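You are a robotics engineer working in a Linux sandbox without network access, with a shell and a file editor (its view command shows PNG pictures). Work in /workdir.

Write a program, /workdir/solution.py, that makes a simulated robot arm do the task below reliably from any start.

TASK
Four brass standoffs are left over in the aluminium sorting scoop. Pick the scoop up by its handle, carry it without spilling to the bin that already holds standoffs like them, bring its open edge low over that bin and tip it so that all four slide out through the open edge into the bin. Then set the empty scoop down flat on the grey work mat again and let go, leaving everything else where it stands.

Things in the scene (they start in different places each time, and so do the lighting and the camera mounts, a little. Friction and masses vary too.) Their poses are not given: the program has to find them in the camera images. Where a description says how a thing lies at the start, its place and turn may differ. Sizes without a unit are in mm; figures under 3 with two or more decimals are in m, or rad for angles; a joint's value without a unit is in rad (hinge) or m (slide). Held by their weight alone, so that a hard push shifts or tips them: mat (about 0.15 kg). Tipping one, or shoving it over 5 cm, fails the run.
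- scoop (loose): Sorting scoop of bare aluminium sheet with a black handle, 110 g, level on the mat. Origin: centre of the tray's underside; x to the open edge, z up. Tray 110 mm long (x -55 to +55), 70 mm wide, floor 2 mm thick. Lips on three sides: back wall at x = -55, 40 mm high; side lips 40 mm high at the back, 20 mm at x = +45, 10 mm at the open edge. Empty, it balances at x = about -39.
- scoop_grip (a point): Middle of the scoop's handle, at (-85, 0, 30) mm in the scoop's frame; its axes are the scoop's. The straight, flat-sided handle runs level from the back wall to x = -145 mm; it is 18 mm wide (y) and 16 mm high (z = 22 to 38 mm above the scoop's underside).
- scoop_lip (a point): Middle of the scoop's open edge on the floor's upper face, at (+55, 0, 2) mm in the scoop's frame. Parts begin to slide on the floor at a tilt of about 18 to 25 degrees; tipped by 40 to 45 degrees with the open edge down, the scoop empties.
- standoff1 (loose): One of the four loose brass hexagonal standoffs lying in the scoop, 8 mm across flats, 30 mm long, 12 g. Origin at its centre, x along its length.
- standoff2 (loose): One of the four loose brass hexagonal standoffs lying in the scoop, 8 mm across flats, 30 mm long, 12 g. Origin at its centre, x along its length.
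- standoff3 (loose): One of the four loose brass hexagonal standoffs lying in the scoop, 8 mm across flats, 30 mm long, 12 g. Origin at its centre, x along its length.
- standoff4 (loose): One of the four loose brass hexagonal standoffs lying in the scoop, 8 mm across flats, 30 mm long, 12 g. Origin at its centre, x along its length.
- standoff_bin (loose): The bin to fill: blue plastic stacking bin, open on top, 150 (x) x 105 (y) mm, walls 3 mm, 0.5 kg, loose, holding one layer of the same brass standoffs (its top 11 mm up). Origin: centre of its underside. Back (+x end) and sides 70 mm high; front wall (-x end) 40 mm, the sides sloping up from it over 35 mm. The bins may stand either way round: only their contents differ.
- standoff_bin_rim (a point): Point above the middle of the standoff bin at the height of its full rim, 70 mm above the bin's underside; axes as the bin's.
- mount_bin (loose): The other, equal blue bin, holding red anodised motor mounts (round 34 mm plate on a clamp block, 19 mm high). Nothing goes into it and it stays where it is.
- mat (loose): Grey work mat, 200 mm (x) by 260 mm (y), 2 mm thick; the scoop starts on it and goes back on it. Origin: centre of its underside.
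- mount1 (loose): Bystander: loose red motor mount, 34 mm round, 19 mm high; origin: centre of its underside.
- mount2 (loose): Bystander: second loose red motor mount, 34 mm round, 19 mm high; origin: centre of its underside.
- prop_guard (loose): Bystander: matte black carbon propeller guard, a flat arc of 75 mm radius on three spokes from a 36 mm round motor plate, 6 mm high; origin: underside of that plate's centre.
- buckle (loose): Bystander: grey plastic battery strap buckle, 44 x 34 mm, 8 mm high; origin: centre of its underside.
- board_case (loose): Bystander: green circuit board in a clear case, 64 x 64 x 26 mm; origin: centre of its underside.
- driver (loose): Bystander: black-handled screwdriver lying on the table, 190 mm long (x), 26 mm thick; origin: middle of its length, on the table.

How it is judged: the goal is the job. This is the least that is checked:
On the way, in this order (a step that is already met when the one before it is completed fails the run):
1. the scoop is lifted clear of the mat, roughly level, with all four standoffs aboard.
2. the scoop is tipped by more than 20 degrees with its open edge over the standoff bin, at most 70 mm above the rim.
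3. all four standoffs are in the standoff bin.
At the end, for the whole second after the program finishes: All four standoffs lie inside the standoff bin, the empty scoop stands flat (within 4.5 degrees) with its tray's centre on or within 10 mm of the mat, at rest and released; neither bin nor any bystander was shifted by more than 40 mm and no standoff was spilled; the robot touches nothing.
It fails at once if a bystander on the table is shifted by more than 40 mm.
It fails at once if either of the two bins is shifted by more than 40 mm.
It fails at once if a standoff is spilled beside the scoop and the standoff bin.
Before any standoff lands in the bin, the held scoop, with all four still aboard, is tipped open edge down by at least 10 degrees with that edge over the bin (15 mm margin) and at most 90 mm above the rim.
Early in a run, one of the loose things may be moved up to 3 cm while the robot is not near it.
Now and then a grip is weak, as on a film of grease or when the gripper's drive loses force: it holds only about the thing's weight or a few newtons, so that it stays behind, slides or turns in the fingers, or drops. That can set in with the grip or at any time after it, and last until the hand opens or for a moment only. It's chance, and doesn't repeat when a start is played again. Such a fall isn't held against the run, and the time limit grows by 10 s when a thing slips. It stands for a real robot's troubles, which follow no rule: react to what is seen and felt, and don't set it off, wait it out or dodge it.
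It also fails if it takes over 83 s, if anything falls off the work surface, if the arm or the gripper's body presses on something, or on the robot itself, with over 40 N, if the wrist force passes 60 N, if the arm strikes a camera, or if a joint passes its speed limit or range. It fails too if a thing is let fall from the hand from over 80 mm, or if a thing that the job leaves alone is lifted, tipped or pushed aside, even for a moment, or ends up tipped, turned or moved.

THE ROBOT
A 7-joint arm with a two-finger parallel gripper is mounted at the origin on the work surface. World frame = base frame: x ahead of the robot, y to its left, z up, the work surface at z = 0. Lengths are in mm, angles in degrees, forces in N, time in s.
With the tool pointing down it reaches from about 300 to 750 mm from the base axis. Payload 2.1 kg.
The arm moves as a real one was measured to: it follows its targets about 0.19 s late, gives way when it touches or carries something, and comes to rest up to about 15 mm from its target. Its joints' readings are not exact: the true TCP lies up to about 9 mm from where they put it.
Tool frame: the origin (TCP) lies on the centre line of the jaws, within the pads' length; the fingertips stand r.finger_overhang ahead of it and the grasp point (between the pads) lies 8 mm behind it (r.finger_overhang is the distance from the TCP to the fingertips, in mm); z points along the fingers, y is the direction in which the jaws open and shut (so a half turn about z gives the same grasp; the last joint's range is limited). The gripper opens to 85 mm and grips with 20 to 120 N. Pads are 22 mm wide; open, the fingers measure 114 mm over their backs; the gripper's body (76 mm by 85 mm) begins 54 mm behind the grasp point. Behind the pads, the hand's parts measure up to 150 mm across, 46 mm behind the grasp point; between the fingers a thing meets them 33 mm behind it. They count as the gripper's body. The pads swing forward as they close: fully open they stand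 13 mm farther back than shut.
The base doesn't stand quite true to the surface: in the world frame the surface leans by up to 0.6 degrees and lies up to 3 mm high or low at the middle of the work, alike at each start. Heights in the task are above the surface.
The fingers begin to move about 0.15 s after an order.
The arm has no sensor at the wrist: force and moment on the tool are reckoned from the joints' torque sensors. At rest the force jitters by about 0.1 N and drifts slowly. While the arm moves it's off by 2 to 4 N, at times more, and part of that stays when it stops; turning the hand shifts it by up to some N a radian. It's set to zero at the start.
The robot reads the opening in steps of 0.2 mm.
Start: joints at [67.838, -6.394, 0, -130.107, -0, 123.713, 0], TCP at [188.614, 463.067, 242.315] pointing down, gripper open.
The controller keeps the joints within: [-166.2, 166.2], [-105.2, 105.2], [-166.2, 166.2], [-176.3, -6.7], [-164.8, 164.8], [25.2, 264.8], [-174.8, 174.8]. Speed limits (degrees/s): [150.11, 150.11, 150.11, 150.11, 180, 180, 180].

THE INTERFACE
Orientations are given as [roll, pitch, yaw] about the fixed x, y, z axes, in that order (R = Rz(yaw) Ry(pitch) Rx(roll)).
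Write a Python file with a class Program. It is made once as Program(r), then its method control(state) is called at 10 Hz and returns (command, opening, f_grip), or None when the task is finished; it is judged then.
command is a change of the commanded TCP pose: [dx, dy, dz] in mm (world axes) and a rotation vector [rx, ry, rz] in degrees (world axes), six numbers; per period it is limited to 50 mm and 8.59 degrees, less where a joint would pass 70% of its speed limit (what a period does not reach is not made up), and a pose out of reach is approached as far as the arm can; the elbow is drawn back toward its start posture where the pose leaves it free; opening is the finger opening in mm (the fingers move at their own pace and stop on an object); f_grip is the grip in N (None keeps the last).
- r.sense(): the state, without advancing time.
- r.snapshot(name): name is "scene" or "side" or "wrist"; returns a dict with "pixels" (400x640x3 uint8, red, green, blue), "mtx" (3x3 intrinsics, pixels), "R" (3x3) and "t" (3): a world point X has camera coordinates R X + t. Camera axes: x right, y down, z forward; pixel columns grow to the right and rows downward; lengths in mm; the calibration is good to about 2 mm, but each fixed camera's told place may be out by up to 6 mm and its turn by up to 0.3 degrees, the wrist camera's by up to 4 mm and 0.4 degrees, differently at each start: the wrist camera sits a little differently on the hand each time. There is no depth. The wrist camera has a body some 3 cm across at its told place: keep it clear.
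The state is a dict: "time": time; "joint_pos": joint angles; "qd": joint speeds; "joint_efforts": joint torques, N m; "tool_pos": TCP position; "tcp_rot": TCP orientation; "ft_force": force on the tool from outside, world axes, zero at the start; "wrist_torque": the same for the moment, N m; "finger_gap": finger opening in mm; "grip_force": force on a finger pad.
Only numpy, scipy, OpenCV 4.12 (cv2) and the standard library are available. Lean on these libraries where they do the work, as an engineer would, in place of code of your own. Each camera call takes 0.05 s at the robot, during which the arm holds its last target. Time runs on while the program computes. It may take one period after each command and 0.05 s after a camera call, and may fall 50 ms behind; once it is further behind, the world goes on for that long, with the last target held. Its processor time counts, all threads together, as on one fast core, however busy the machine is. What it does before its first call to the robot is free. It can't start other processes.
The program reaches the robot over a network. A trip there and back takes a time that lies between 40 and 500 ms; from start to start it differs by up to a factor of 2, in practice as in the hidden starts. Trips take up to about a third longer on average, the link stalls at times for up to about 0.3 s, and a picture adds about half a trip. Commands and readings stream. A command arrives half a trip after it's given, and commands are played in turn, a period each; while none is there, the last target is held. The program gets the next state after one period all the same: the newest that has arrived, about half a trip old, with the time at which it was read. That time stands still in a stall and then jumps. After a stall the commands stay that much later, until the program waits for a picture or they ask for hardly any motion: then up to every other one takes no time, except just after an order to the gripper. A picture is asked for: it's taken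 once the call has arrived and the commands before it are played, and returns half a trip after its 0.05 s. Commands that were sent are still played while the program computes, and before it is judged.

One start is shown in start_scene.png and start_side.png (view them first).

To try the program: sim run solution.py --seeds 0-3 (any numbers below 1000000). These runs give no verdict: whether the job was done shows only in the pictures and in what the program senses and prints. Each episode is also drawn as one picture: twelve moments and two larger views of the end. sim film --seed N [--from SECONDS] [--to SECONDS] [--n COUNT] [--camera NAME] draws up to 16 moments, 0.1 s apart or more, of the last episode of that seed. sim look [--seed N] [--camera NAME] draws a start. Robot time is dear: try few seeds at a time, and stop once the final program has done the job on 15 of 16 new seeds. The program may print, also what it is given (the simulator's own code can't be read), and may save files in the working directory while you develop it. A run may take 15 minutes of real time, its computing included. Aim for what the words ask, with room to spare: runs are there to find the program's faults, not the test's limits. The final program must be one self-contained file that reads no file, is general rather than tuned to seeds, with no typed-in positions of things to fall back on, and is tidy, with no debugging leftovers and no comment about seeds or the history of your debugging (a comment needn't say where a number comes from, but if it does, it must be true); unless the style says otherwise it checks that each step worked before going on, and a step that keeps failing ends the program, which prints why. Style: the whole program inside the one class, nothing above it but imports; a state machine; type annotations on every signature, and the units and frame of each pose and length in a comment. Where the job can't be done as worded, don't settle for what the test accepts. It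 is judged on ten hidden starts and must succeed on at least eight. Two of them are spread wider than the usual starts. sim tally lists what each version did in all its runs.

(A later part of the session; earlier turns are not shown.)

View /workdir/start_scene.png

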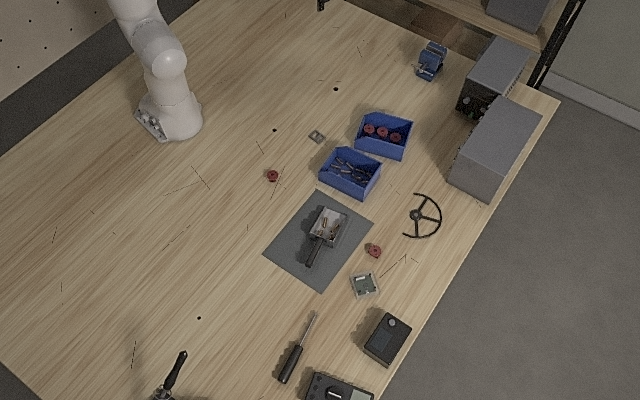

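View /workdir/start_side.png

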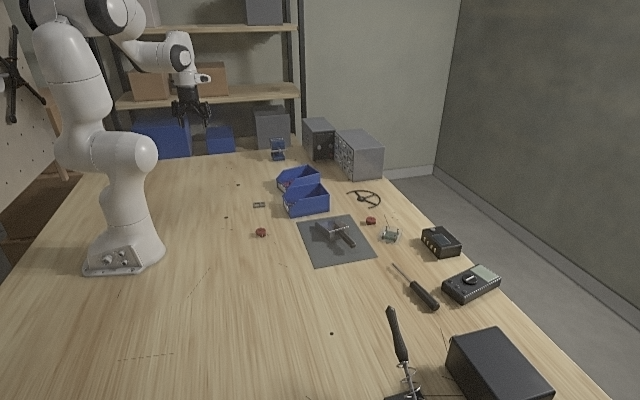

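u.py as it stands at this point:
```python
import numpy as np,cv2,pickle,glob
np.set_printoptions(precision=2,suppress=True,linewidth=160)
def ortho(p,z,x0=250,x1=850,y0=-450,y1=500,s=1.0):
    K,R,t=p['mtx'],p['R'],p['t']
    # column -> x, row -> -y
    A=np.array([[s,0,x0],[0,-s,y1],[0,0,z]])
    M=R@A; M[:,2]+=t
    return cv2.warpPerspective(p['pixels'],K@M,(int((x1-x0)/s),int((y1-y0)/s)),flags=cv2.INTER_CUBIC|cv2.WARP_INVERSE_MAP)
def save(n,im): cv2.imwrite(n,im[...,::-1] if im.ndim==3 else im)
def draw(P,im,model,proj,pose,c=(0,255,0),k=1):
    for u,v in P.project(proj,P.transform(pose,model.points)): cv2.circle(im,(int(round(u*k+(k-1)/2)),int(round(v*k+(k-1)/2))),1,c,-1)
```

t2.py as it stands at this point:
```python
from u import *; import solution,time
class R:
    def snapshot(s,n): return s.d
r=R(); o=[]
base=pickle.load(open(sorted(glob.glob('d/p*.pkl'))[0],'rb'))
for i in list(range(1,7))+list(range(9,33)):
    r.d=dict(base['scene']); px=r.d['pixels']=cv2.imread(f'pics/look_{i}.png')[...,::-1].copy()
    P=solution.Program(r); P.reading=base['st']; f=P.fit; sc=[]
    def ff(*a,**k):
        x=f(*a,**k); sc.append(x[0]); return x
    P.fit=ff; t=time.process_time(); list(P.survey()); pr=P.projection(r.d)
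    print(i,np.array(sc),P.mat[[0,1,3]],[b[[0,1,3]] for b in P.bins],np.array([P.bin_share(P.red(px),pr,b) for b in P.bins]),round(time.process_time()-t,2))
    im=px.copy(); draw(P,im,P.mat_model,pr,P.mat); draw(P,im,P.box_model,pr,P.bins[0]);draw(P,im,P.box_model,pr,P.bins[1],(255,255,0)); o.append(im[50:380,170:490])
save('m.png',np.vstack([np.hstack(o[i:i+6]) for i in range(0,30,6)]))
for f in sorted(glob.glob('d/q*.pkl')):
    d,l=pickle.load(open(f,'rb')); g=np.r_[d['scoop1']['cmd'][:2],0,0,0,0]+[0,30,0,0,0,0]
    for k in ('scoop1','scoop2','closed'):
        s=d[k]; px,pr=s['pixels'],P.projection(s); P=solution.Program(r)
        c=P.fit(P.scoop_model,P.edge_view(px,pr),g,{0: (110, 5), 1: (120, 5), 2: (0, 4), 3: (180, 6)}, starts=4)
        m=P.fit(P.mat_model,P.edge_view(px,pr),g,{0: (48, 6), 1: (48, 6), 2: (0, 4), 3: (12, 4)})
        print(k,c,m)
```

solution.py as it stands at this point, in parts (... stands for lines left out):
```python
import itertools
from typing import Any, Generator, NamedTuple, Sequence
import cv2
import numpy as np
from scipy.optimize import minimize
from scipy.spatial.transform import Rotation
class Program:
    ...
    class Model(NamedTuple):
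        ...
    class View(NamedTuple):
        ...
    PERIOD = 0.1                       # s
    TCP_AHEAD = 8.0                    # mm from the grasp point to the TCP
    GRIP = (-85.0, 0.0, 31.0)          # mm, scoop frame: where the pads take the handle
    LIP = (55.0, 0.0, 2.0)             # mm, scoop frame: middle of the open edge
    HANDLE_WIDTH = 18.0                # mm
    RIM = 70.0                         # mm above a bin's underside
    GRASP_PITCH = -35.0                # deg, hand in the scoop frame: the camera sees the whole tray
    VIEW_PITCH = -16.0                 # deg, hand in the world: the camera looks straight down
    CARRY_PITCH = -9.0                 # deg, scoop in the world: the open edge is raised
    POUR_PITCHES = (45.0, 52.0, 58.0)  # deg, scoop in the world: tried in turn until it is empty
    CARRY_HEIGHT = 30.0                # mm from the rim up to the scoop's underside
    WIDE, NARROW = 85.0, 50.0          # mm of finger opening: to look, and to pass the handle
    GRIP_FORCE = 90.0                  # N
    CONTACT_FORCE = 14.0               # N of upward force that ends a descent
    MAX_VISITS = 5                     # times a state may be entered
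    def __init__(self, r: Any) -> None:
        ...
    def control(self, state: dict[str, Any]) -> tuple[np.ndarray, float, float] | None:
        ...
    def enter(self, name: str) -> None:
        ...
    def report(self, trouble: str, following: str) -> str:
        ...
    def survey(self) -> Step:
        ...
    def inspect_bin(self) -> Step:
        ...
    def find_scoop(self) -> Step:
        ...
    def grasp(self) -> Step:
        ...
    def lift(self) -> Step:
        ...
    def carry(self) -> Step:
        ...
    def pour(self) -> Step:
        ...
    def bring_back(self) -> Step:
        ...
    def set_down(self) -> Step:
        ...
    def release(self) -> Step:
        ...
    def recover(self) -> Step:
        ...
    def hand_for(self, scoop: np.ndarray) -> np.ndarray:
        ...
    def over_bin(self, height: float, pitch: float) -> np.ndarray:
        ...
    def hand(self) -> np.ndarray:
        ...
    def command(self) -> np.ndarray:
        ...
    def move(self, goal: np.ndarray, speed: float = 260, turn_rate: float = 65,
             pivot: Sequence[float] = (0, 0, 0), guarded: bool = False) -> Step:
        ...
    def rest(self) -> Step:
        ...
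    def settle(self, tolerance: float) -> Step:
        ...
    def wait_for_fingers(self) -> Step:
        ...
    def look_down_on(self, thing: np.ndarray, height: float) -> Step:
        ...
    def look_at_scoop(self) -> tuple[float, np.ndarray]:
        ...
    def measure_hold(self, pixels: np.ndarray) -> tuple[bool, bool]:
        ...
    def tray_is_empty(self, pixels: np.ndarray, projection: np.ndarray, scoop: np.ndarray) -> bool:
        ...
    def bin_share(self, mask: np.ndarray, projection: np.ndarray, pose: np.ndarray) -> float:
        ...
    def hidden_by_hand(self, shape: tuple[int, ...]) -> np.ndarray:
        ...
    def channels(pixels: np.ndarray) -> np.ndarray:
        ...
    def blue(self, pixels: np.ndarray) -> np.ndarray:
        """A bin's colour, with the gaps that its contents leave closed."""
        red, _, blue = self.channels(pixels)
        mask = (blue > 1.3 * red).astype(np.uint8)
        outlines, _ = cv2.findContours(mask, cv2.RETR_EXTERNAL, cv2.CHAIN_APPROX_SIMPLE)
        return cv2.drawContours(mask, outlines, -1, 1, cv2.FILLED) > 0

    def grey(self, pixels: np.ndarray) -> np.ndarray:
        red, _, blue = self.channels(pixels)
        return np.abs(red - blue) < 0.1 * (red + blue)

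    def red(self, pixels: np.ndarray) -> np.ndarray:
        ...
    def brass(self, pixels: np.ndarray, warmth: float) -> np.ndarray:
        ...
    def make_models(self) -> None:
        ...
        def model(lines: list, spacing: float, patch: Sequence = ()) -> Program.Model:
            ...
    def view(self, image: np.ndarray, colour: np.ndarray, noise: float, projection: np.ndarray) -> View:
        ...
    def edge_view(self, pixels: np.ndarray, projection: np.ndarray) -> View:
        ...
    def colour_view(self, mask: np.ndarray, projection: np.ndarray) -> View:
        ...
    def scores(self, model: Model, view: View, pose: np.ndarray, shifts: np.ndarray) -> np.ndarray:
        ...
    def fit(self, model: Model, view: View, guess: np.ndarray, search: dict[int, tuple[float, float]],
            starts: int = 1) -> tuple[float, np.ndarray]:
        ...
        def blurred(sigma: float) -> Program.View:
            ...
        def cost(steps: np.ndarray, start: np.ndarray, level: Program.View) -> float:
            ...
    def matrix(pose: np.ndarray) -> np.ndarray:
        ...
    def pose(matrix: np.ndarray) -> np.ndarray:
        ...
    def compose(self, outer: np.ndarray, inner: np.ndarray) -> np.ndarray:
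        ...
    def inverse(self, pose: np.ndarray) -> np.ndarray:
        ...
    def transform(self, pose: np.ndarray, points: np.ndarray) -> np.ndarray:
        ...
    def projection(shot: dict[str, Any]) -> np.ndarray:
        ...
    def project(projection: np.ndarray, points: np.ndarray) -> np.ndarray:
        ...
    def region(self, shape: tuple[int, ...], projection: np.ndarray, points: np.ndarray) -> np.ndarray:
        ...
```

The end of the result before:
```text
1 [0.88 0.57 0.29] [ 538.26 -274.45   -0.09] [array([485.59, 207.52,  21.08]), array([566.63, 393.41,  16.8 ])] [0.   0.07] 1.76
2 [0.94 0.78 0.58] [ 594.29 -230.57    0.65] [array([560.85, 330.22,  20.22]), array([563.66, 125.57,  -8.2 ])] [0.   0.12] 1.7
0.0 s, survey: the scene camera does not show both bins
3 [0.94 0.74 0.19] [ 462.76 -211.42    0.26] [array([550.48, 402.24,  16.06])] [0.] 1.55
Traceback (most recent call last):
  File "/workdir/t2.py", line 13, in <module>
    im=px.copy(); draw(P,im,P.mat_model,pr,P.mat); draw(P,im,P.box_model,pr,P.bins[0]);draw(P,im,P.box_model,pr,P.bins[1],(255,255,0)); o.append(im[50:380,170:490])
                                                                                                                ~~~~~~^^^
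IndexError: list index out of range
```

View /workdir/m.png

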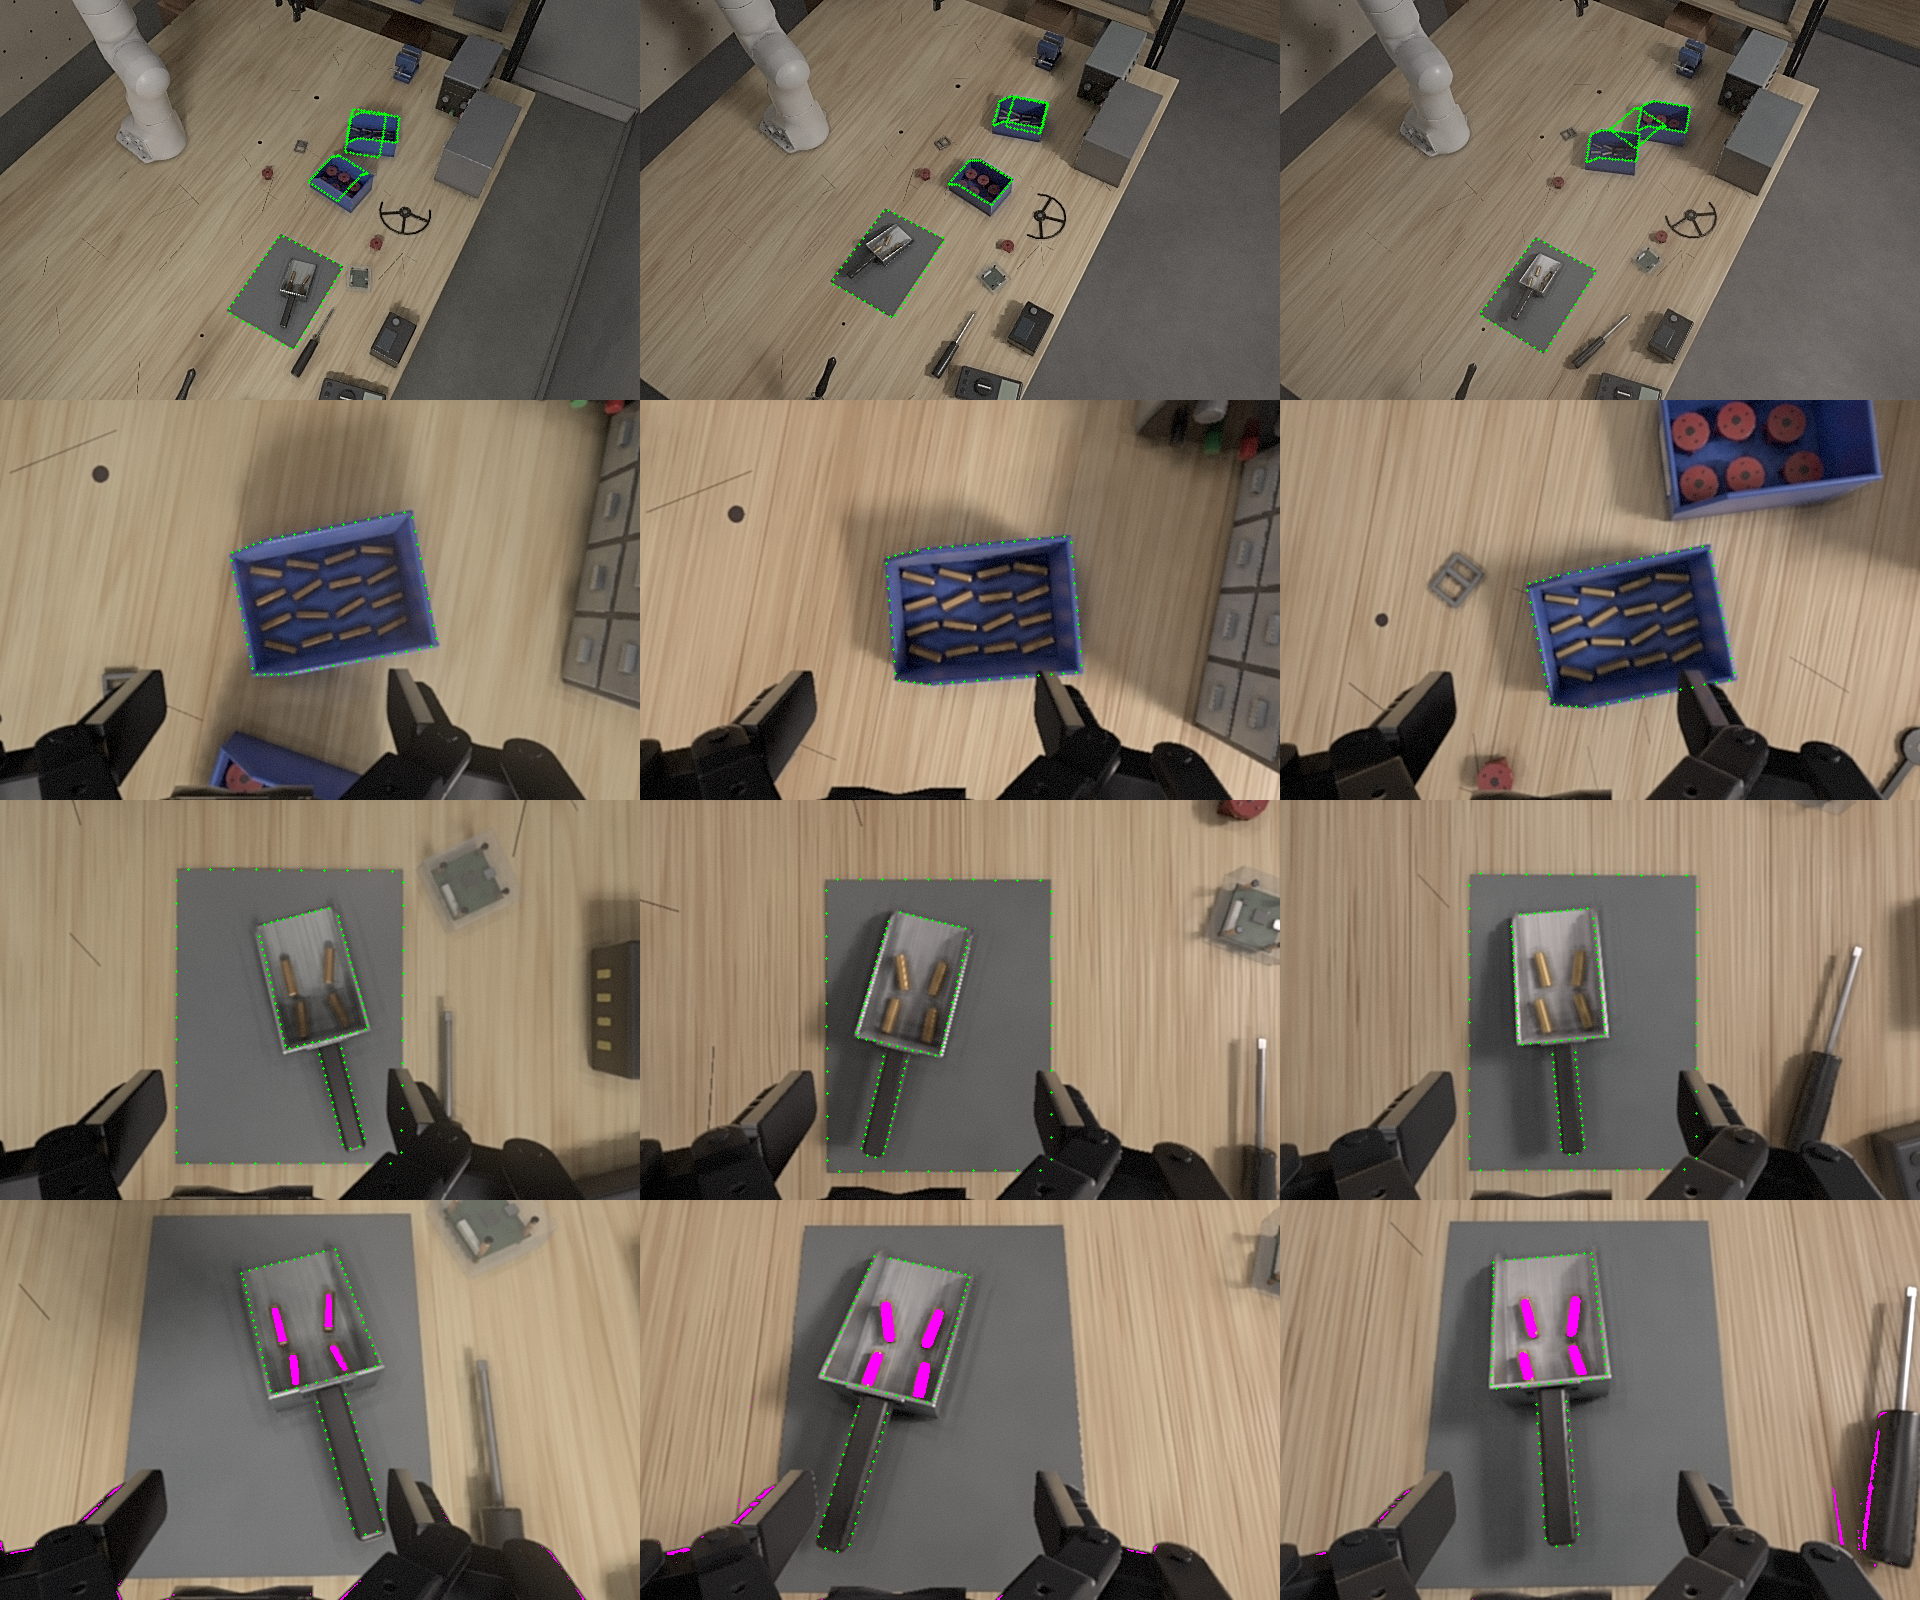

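```bash
cd /workdir; cat > t3.py <<'E'
from u import *; import solution
P=solution.Program(None);o=[]
for i in list(range(1,7))+list(range(9,21)):
    px=cv2.imread(f'pics/look_{i}.png')[...,::-1].copy()
    r,g,b=P.channels(px)
    f=lambda a:np.repeat(np.clip(a,0,255).astype(np.uint8)[...,None],3,2)
    o.append(np.vstack([x[30:230,240:460] for x in (px,f(P.blue(px)*255.),f((b>1.15*g)*255.))]))
save('m.png',np.vstack([np.hstack(o[i:i+9]) for i in (0,9)]))
E
python3 t3.py
```

View /workdir/m.png

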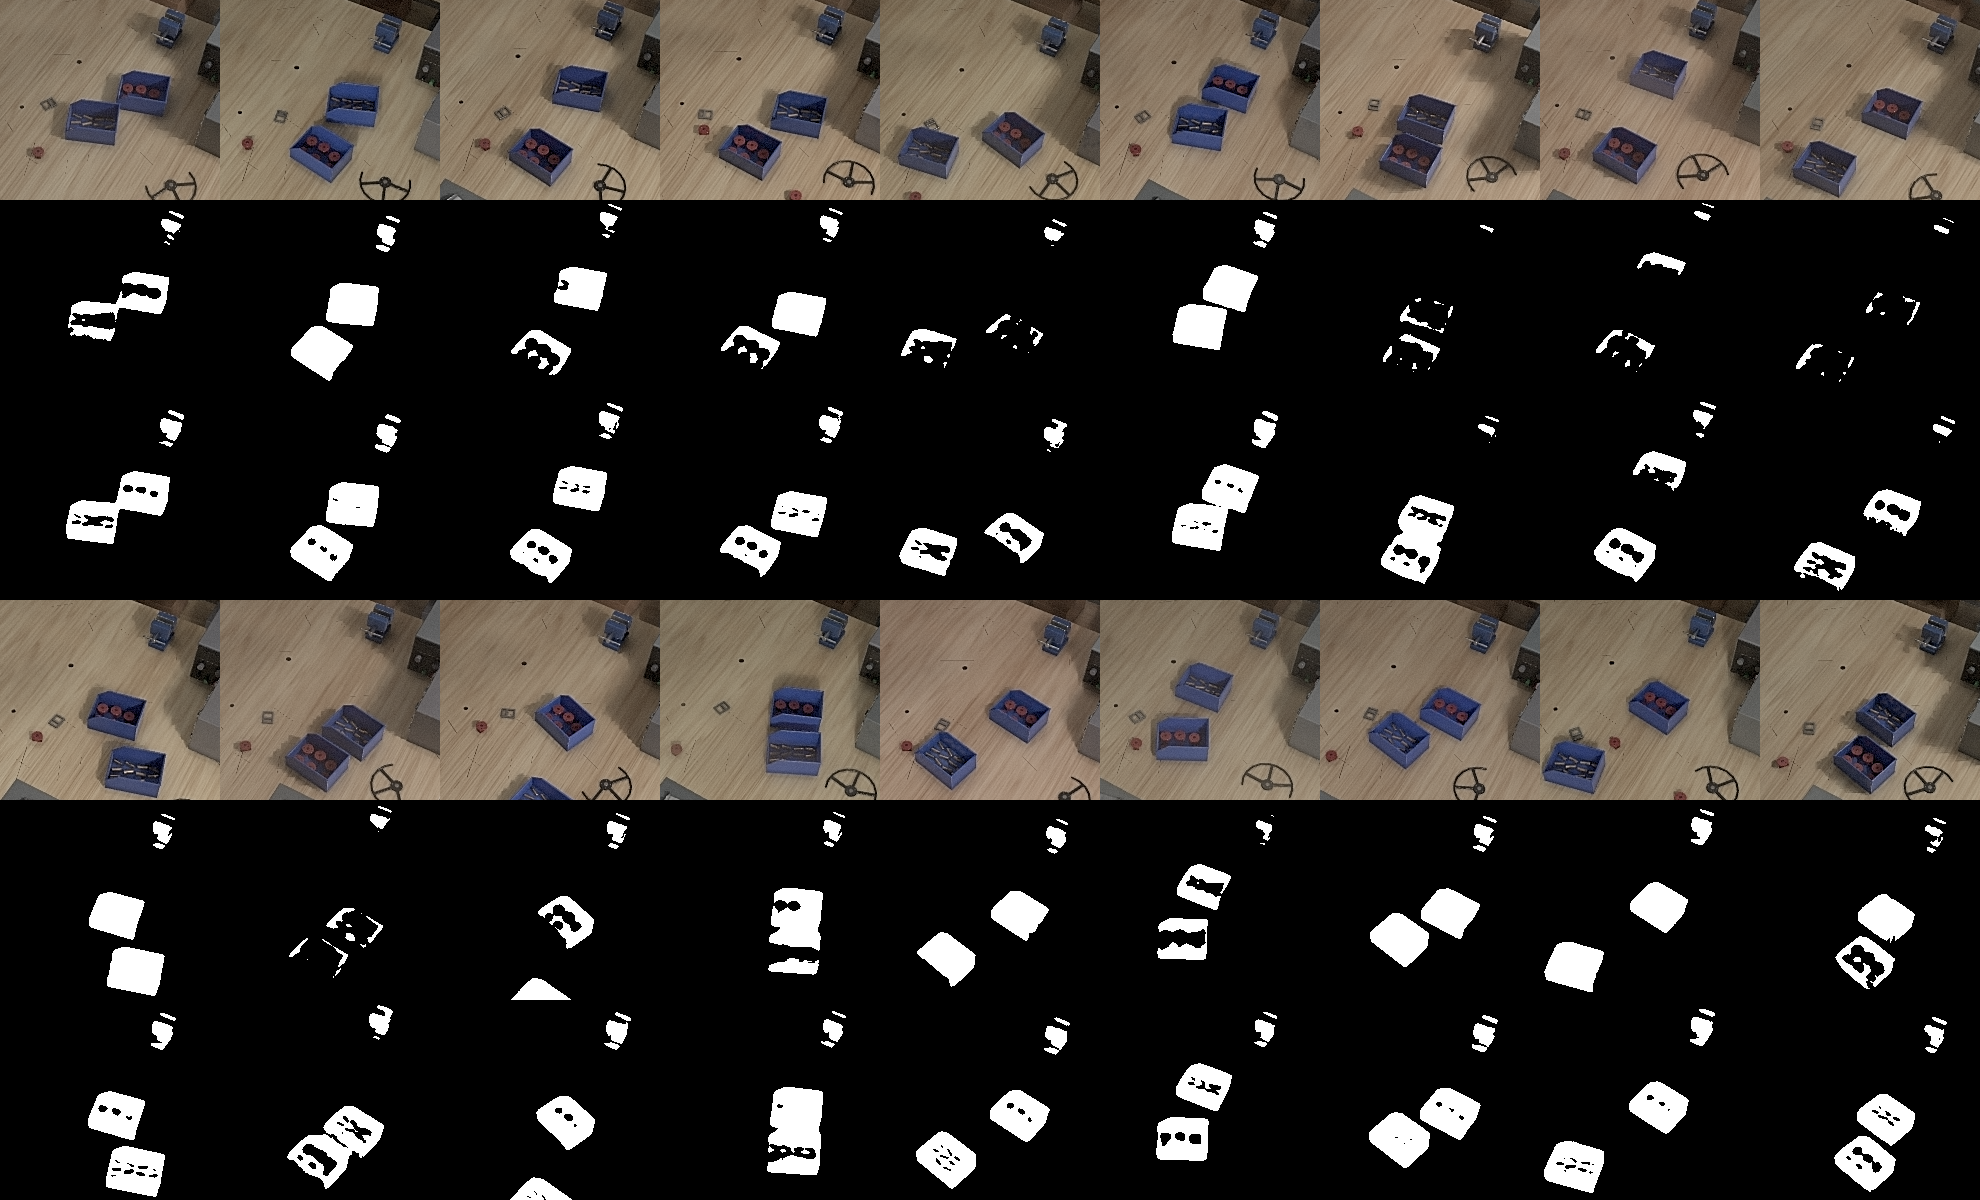

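```bash
cd /workdir; python3 - <<'E'
s=open('solution.py').read()
s=s.replace('''        red, _, blue = self.channels(pixels)
        mask = (blue > 1.3 * red).astype(np.uint8)
''','''        _, green, blue = self.channels(pixels)
        mask = cv2.morphologyEx((blue > 1.09 * green).astype(np.uint8), cv2.MORPH_CLOSE, np.ones((3, 3)))
''')
open('solution.py','w').write(s)
E
sed -i 's/draw(P,im,P.box_model,pr,P.bins\[0\]);draw(P,im,P.box_model,pr,P.bins\[1\],(255,255,0));/[draw(P,im,P.box_model,pr,b,c) for b,c in zip(P.bins,((0,255,0),(255,255,0)))];/' t2.py; python3 t2.py
```

View /workdir/m.png

```text
1 [0.88 0.74 0.7 ] [ 538.26 -274.45   -0.09] [array([485.62, 207.29,  22.86]), array([568.65, 390.26,  17.78])] [0.   0.08] 1.42
2 [0.94 0.73 0.63] [ 594.29 -230.57    0.65] [array([560.54, 330.02,  21.39]), array([561.16, 125.77,  -6.8 ])] [0.   0.12] 1.49
3 [0.94 0.72 0.6 ] [ 462.76 -211.42    0.26] [array([551.6, 403. ,  16.6]), array([564.77, 115.33,  -7.65])] [0.   0.15] 1.49
4 [0.97 0.77 0.56] [ 538.53 -293.87   -0.45] [array([593.76, 307.53,  15.34]), array([530.19, 115.52,  -1.89])] [0.   0.15] 1.37
5 [0.94 0.6  0.45] [ 535.24 -269.72   -1.3 ] [array([428.63,  48.07,  11.32]), array([616.6 , 216.12, -15.65])] [0.   0.03] 1.55
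6 [0.93 0.72 0.65] [ 567.98 -148.58   -0.99] [array([513.63, 201.44,  19.56]), array([521.98, 390.1 ,   8.41])] [0.  0.1] 1.35
9 [0.96 0.57 0.55] [ 547.27 -192.8     0.06] [array([514.28, 239.74,   8.03]), array([545.13,  90.59,   5.1 ])] [0.   0.02] 1.69
10 [0.95 0.62 0.51] [ 508.43 -224.88    2.83] [array([461.85, 430.6 ,   7.  ]), array([523.85,  95.4 ,  -2.98])] [0.   0.05] 1.63
11 [0.99 0.61 0.51] [ 493.42 -261.67   -2.65] [array([497.15,  24.69,   2.8 ]), array([572.18, 304.58,   2.08])] [0.   0.05] 1.47
12 [0.94 0.77 0.74] [ 488.68 -193.91    0.45] [array([677.55, 113.99,  16.2 ]), array([535.89, 268.43,  12.29])] [0.   0.14] 1.75
13 [0.9  0.54 0.52] [ 610.82 -143.03    1.59] [array([607.23, 241.7 ,  -9.01]), array([566.75,  97.12,  -9.11])] [0.   0.02] 1.52
14 [0.96 0.61 0.61] [ 404.99 -311.52   -0.98] [array([649.93, -33.29, -10.14]), array([567.88, 264.61, -22.92])] [0.   0.15] 1.62
15 [0.9  0.68 0.68] [ 454.87 -207.5    -1.68] [array([646.69, 167.96,  24.34]), array([579.8 , 321.39,  21.12])] [0.   0.08] 1.78
16 [0.94 0.64 0.61] [ 573.12 -254.63   -1.63] [array([483.16,  53.27, -14.42]), array([595.05, 306.85,  -9.17])] [0.   0.11] 1.59
17 [0.94 0.77 0.65] [ 401.89 -216.13   -0.56] [array([447.1 , 351.63,   4.84]), array([493.52, 134.87,  27.7 ])] [0.   0.02] 1.53
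18 [0.95 0.64 0.61] [ 445.47 -248.31   -0.07] [array([480.87, 134.98, -12.96]), array([565.7 , 299.71,  -3.01])] [0.   0.13] 1.55
19 [0.92 0.65 0.63] [ 567.68 -252.6     1.54] [array([420.77, -16.9 ,  14.03]), array([524.55, 304.15,  -9.13])] [0.   0.16] 1.71
20 [0.94 0.6  0.6 ] [ 588.56 -157.14   -1.28] [array([565.15, 272.88, -13.39]), array([587.21,  98.47, -16.25])] [0.   0.12] 1.66
21 [0.98 0.64 0.63] [ 547.8  -174.83   -1.3 ] [array([620.26, 324.61,  -4.52]), array([543.97, 117.08, -11.64])] [0.   0.06] 1.22
22 [0.9  0.66 0.56] [ 535.76 -267.99   -1.71] [array([644.4 ,  20.89,   5.9 ]), array([630.45, 245.29, -13.02])] [0.   0.15] 1.64
23 [0.93 0.7  0.61] [ 398.6  -234.38    2.56] [array([497.02,  55.85,  16.9 ]), array([493.26, 304.05,  -5.34])] [0.   0.15] 1.38
24 [0.87 0.74 0.59] [ 580.97 -311.57    2.59] [array([453.58,  96.83,  23.31]), array([563.7 , 294.94,  -1.33])] [0.   0.19] 1.39
25 [0.92 0.57 0.55] [ 513.36 -190.41   -1.01] [array([493.13, 111.2 ,  10.73]), array([509.9 , 279.48,   1.72])] [0. 0.] 1.31
26 [0.94 0.67 0.64] [ 610.04 -193.14   -4.05] [array([522.  , 171.6 ,  12.98]), array([528.94, 328.33,  21.66])] [0.   0.05] 1.39
27 [0.94 0.66 0.63] [ 560.46 -137.16   -0.88] [array([612.38, 102.16,   2.47]), array([478.38, 300.72,   1.75])] [0.   0.17] 1.65
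28 [0.93 0.72 0.62] [ 552.33 -193.31   -3.35] [array([603.27, 198.35,   9.07]), array([391.46, 218.09,  -5.37])] [0.  0.2] 1.4
29 [0.96 0.65 0.65] [ 497.08 -130.57    0.5 ] [array([574.78, 349.45,  -2.28]), array([611.91,  85.73,   1.49])] [0.   0.12] 1.39
30 [0.83 0.66 0.56] [ 426.04 -186.58   -2.71] [array([611.37, 115.91, -10.3 ]), array([650.53, 271.89,   8.03])] [0.   0.12] 1.62
31 [0.96 0.71 0.62] [ 654.7  -267.95   -0.97] [array([606.39, 254.35,   7.02]), array([575.3 ,  47.27,  20.7 ])] [0. 0.] 1.36
32 [0.91 0.6  0.59] [ 462.54 -276.86   -1.92] [array([427.1 ,  65.35,   4.71]), array([539.93, 285.81,  -4.58])] [0.  0.2] 1.57
scoop1 (0.7964513301849365, array([ 602.64, -206.44,   -5.96,  104.99,    0.  ,    0.  ])) (0.7143019437789917, array([ 584.69, -242.45,   -1.05,   -0.02,    0.  ,    0.  ]))
scoop2 (0.6260181069374084, array([ 600.1 , -202.06,  -10.12,  105.68,    0.  ,    0.  ])) (0.5080242156982422, array([ 582.49, -244.26,   -2.12,    0.5 ,    0.  ,    0.  ]))
closed (0.5957590937614441, array([ 600.21, -201.46,  -11.04,  105.74,    0.  ,    0.  ])) (0.4904018044471741, array([ 582.75, -244.78,   -1.77,    0.55,    0.  ,    0.  ]))
scoop1 (0.766058087348938, array([ 453.06, -210.96,   -2.67,   76.06,    0.  ,    0.  ])) (0.7426037192344666, array([ 470.12, -251.2 ,   -4.13,   -0.1 ,    0.  ,    0.  ]))
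scoop2 (0.7704773545265198, array([ 452.45, -208.64,   -6.17,   75.75,    0.  ,    0.  ])) (0.4934433698654175, array([ 468.08, -252.5 ,   -4.37,   -0.56,    0.  ,    0.  ]))
closed (0.684837818145752, array([ 452.66, -210.94,   -2.92,   75.85,    0.  ,    0.  ])) (0.5233047604560852, array([ 468.23, -251.68,   -4.65,   -0.13,    0.  ,    0.  ]))
scoop1 (0.7984296083450317, array([ 518.67, -257.21,   -1.07,   95.02,    0.  ,    0.  ])) (0.7314914464950562, array([ 537.02, -300.55,   -1.53,    0.02,    0.  ,    0.  ]))
scoop2 (0.7346465587615967, array([ 517.56, -254.29,   -4.54,   95.24,    0.  ,    0.  ])) (0.6353363990783691, array([ 536.69, -297.86,   -6.39,    0.41,    0.  ,    0.  ]))
closed (0.7066097855567932, array([ 516.48, -253.56,   -6.57,   95.48,    0.  ,    0.  ])) (0.6060705780982971, array([ 536.45, -299.6 ,   -4.76,    0.42,    0.  ,    0.  ]))
```

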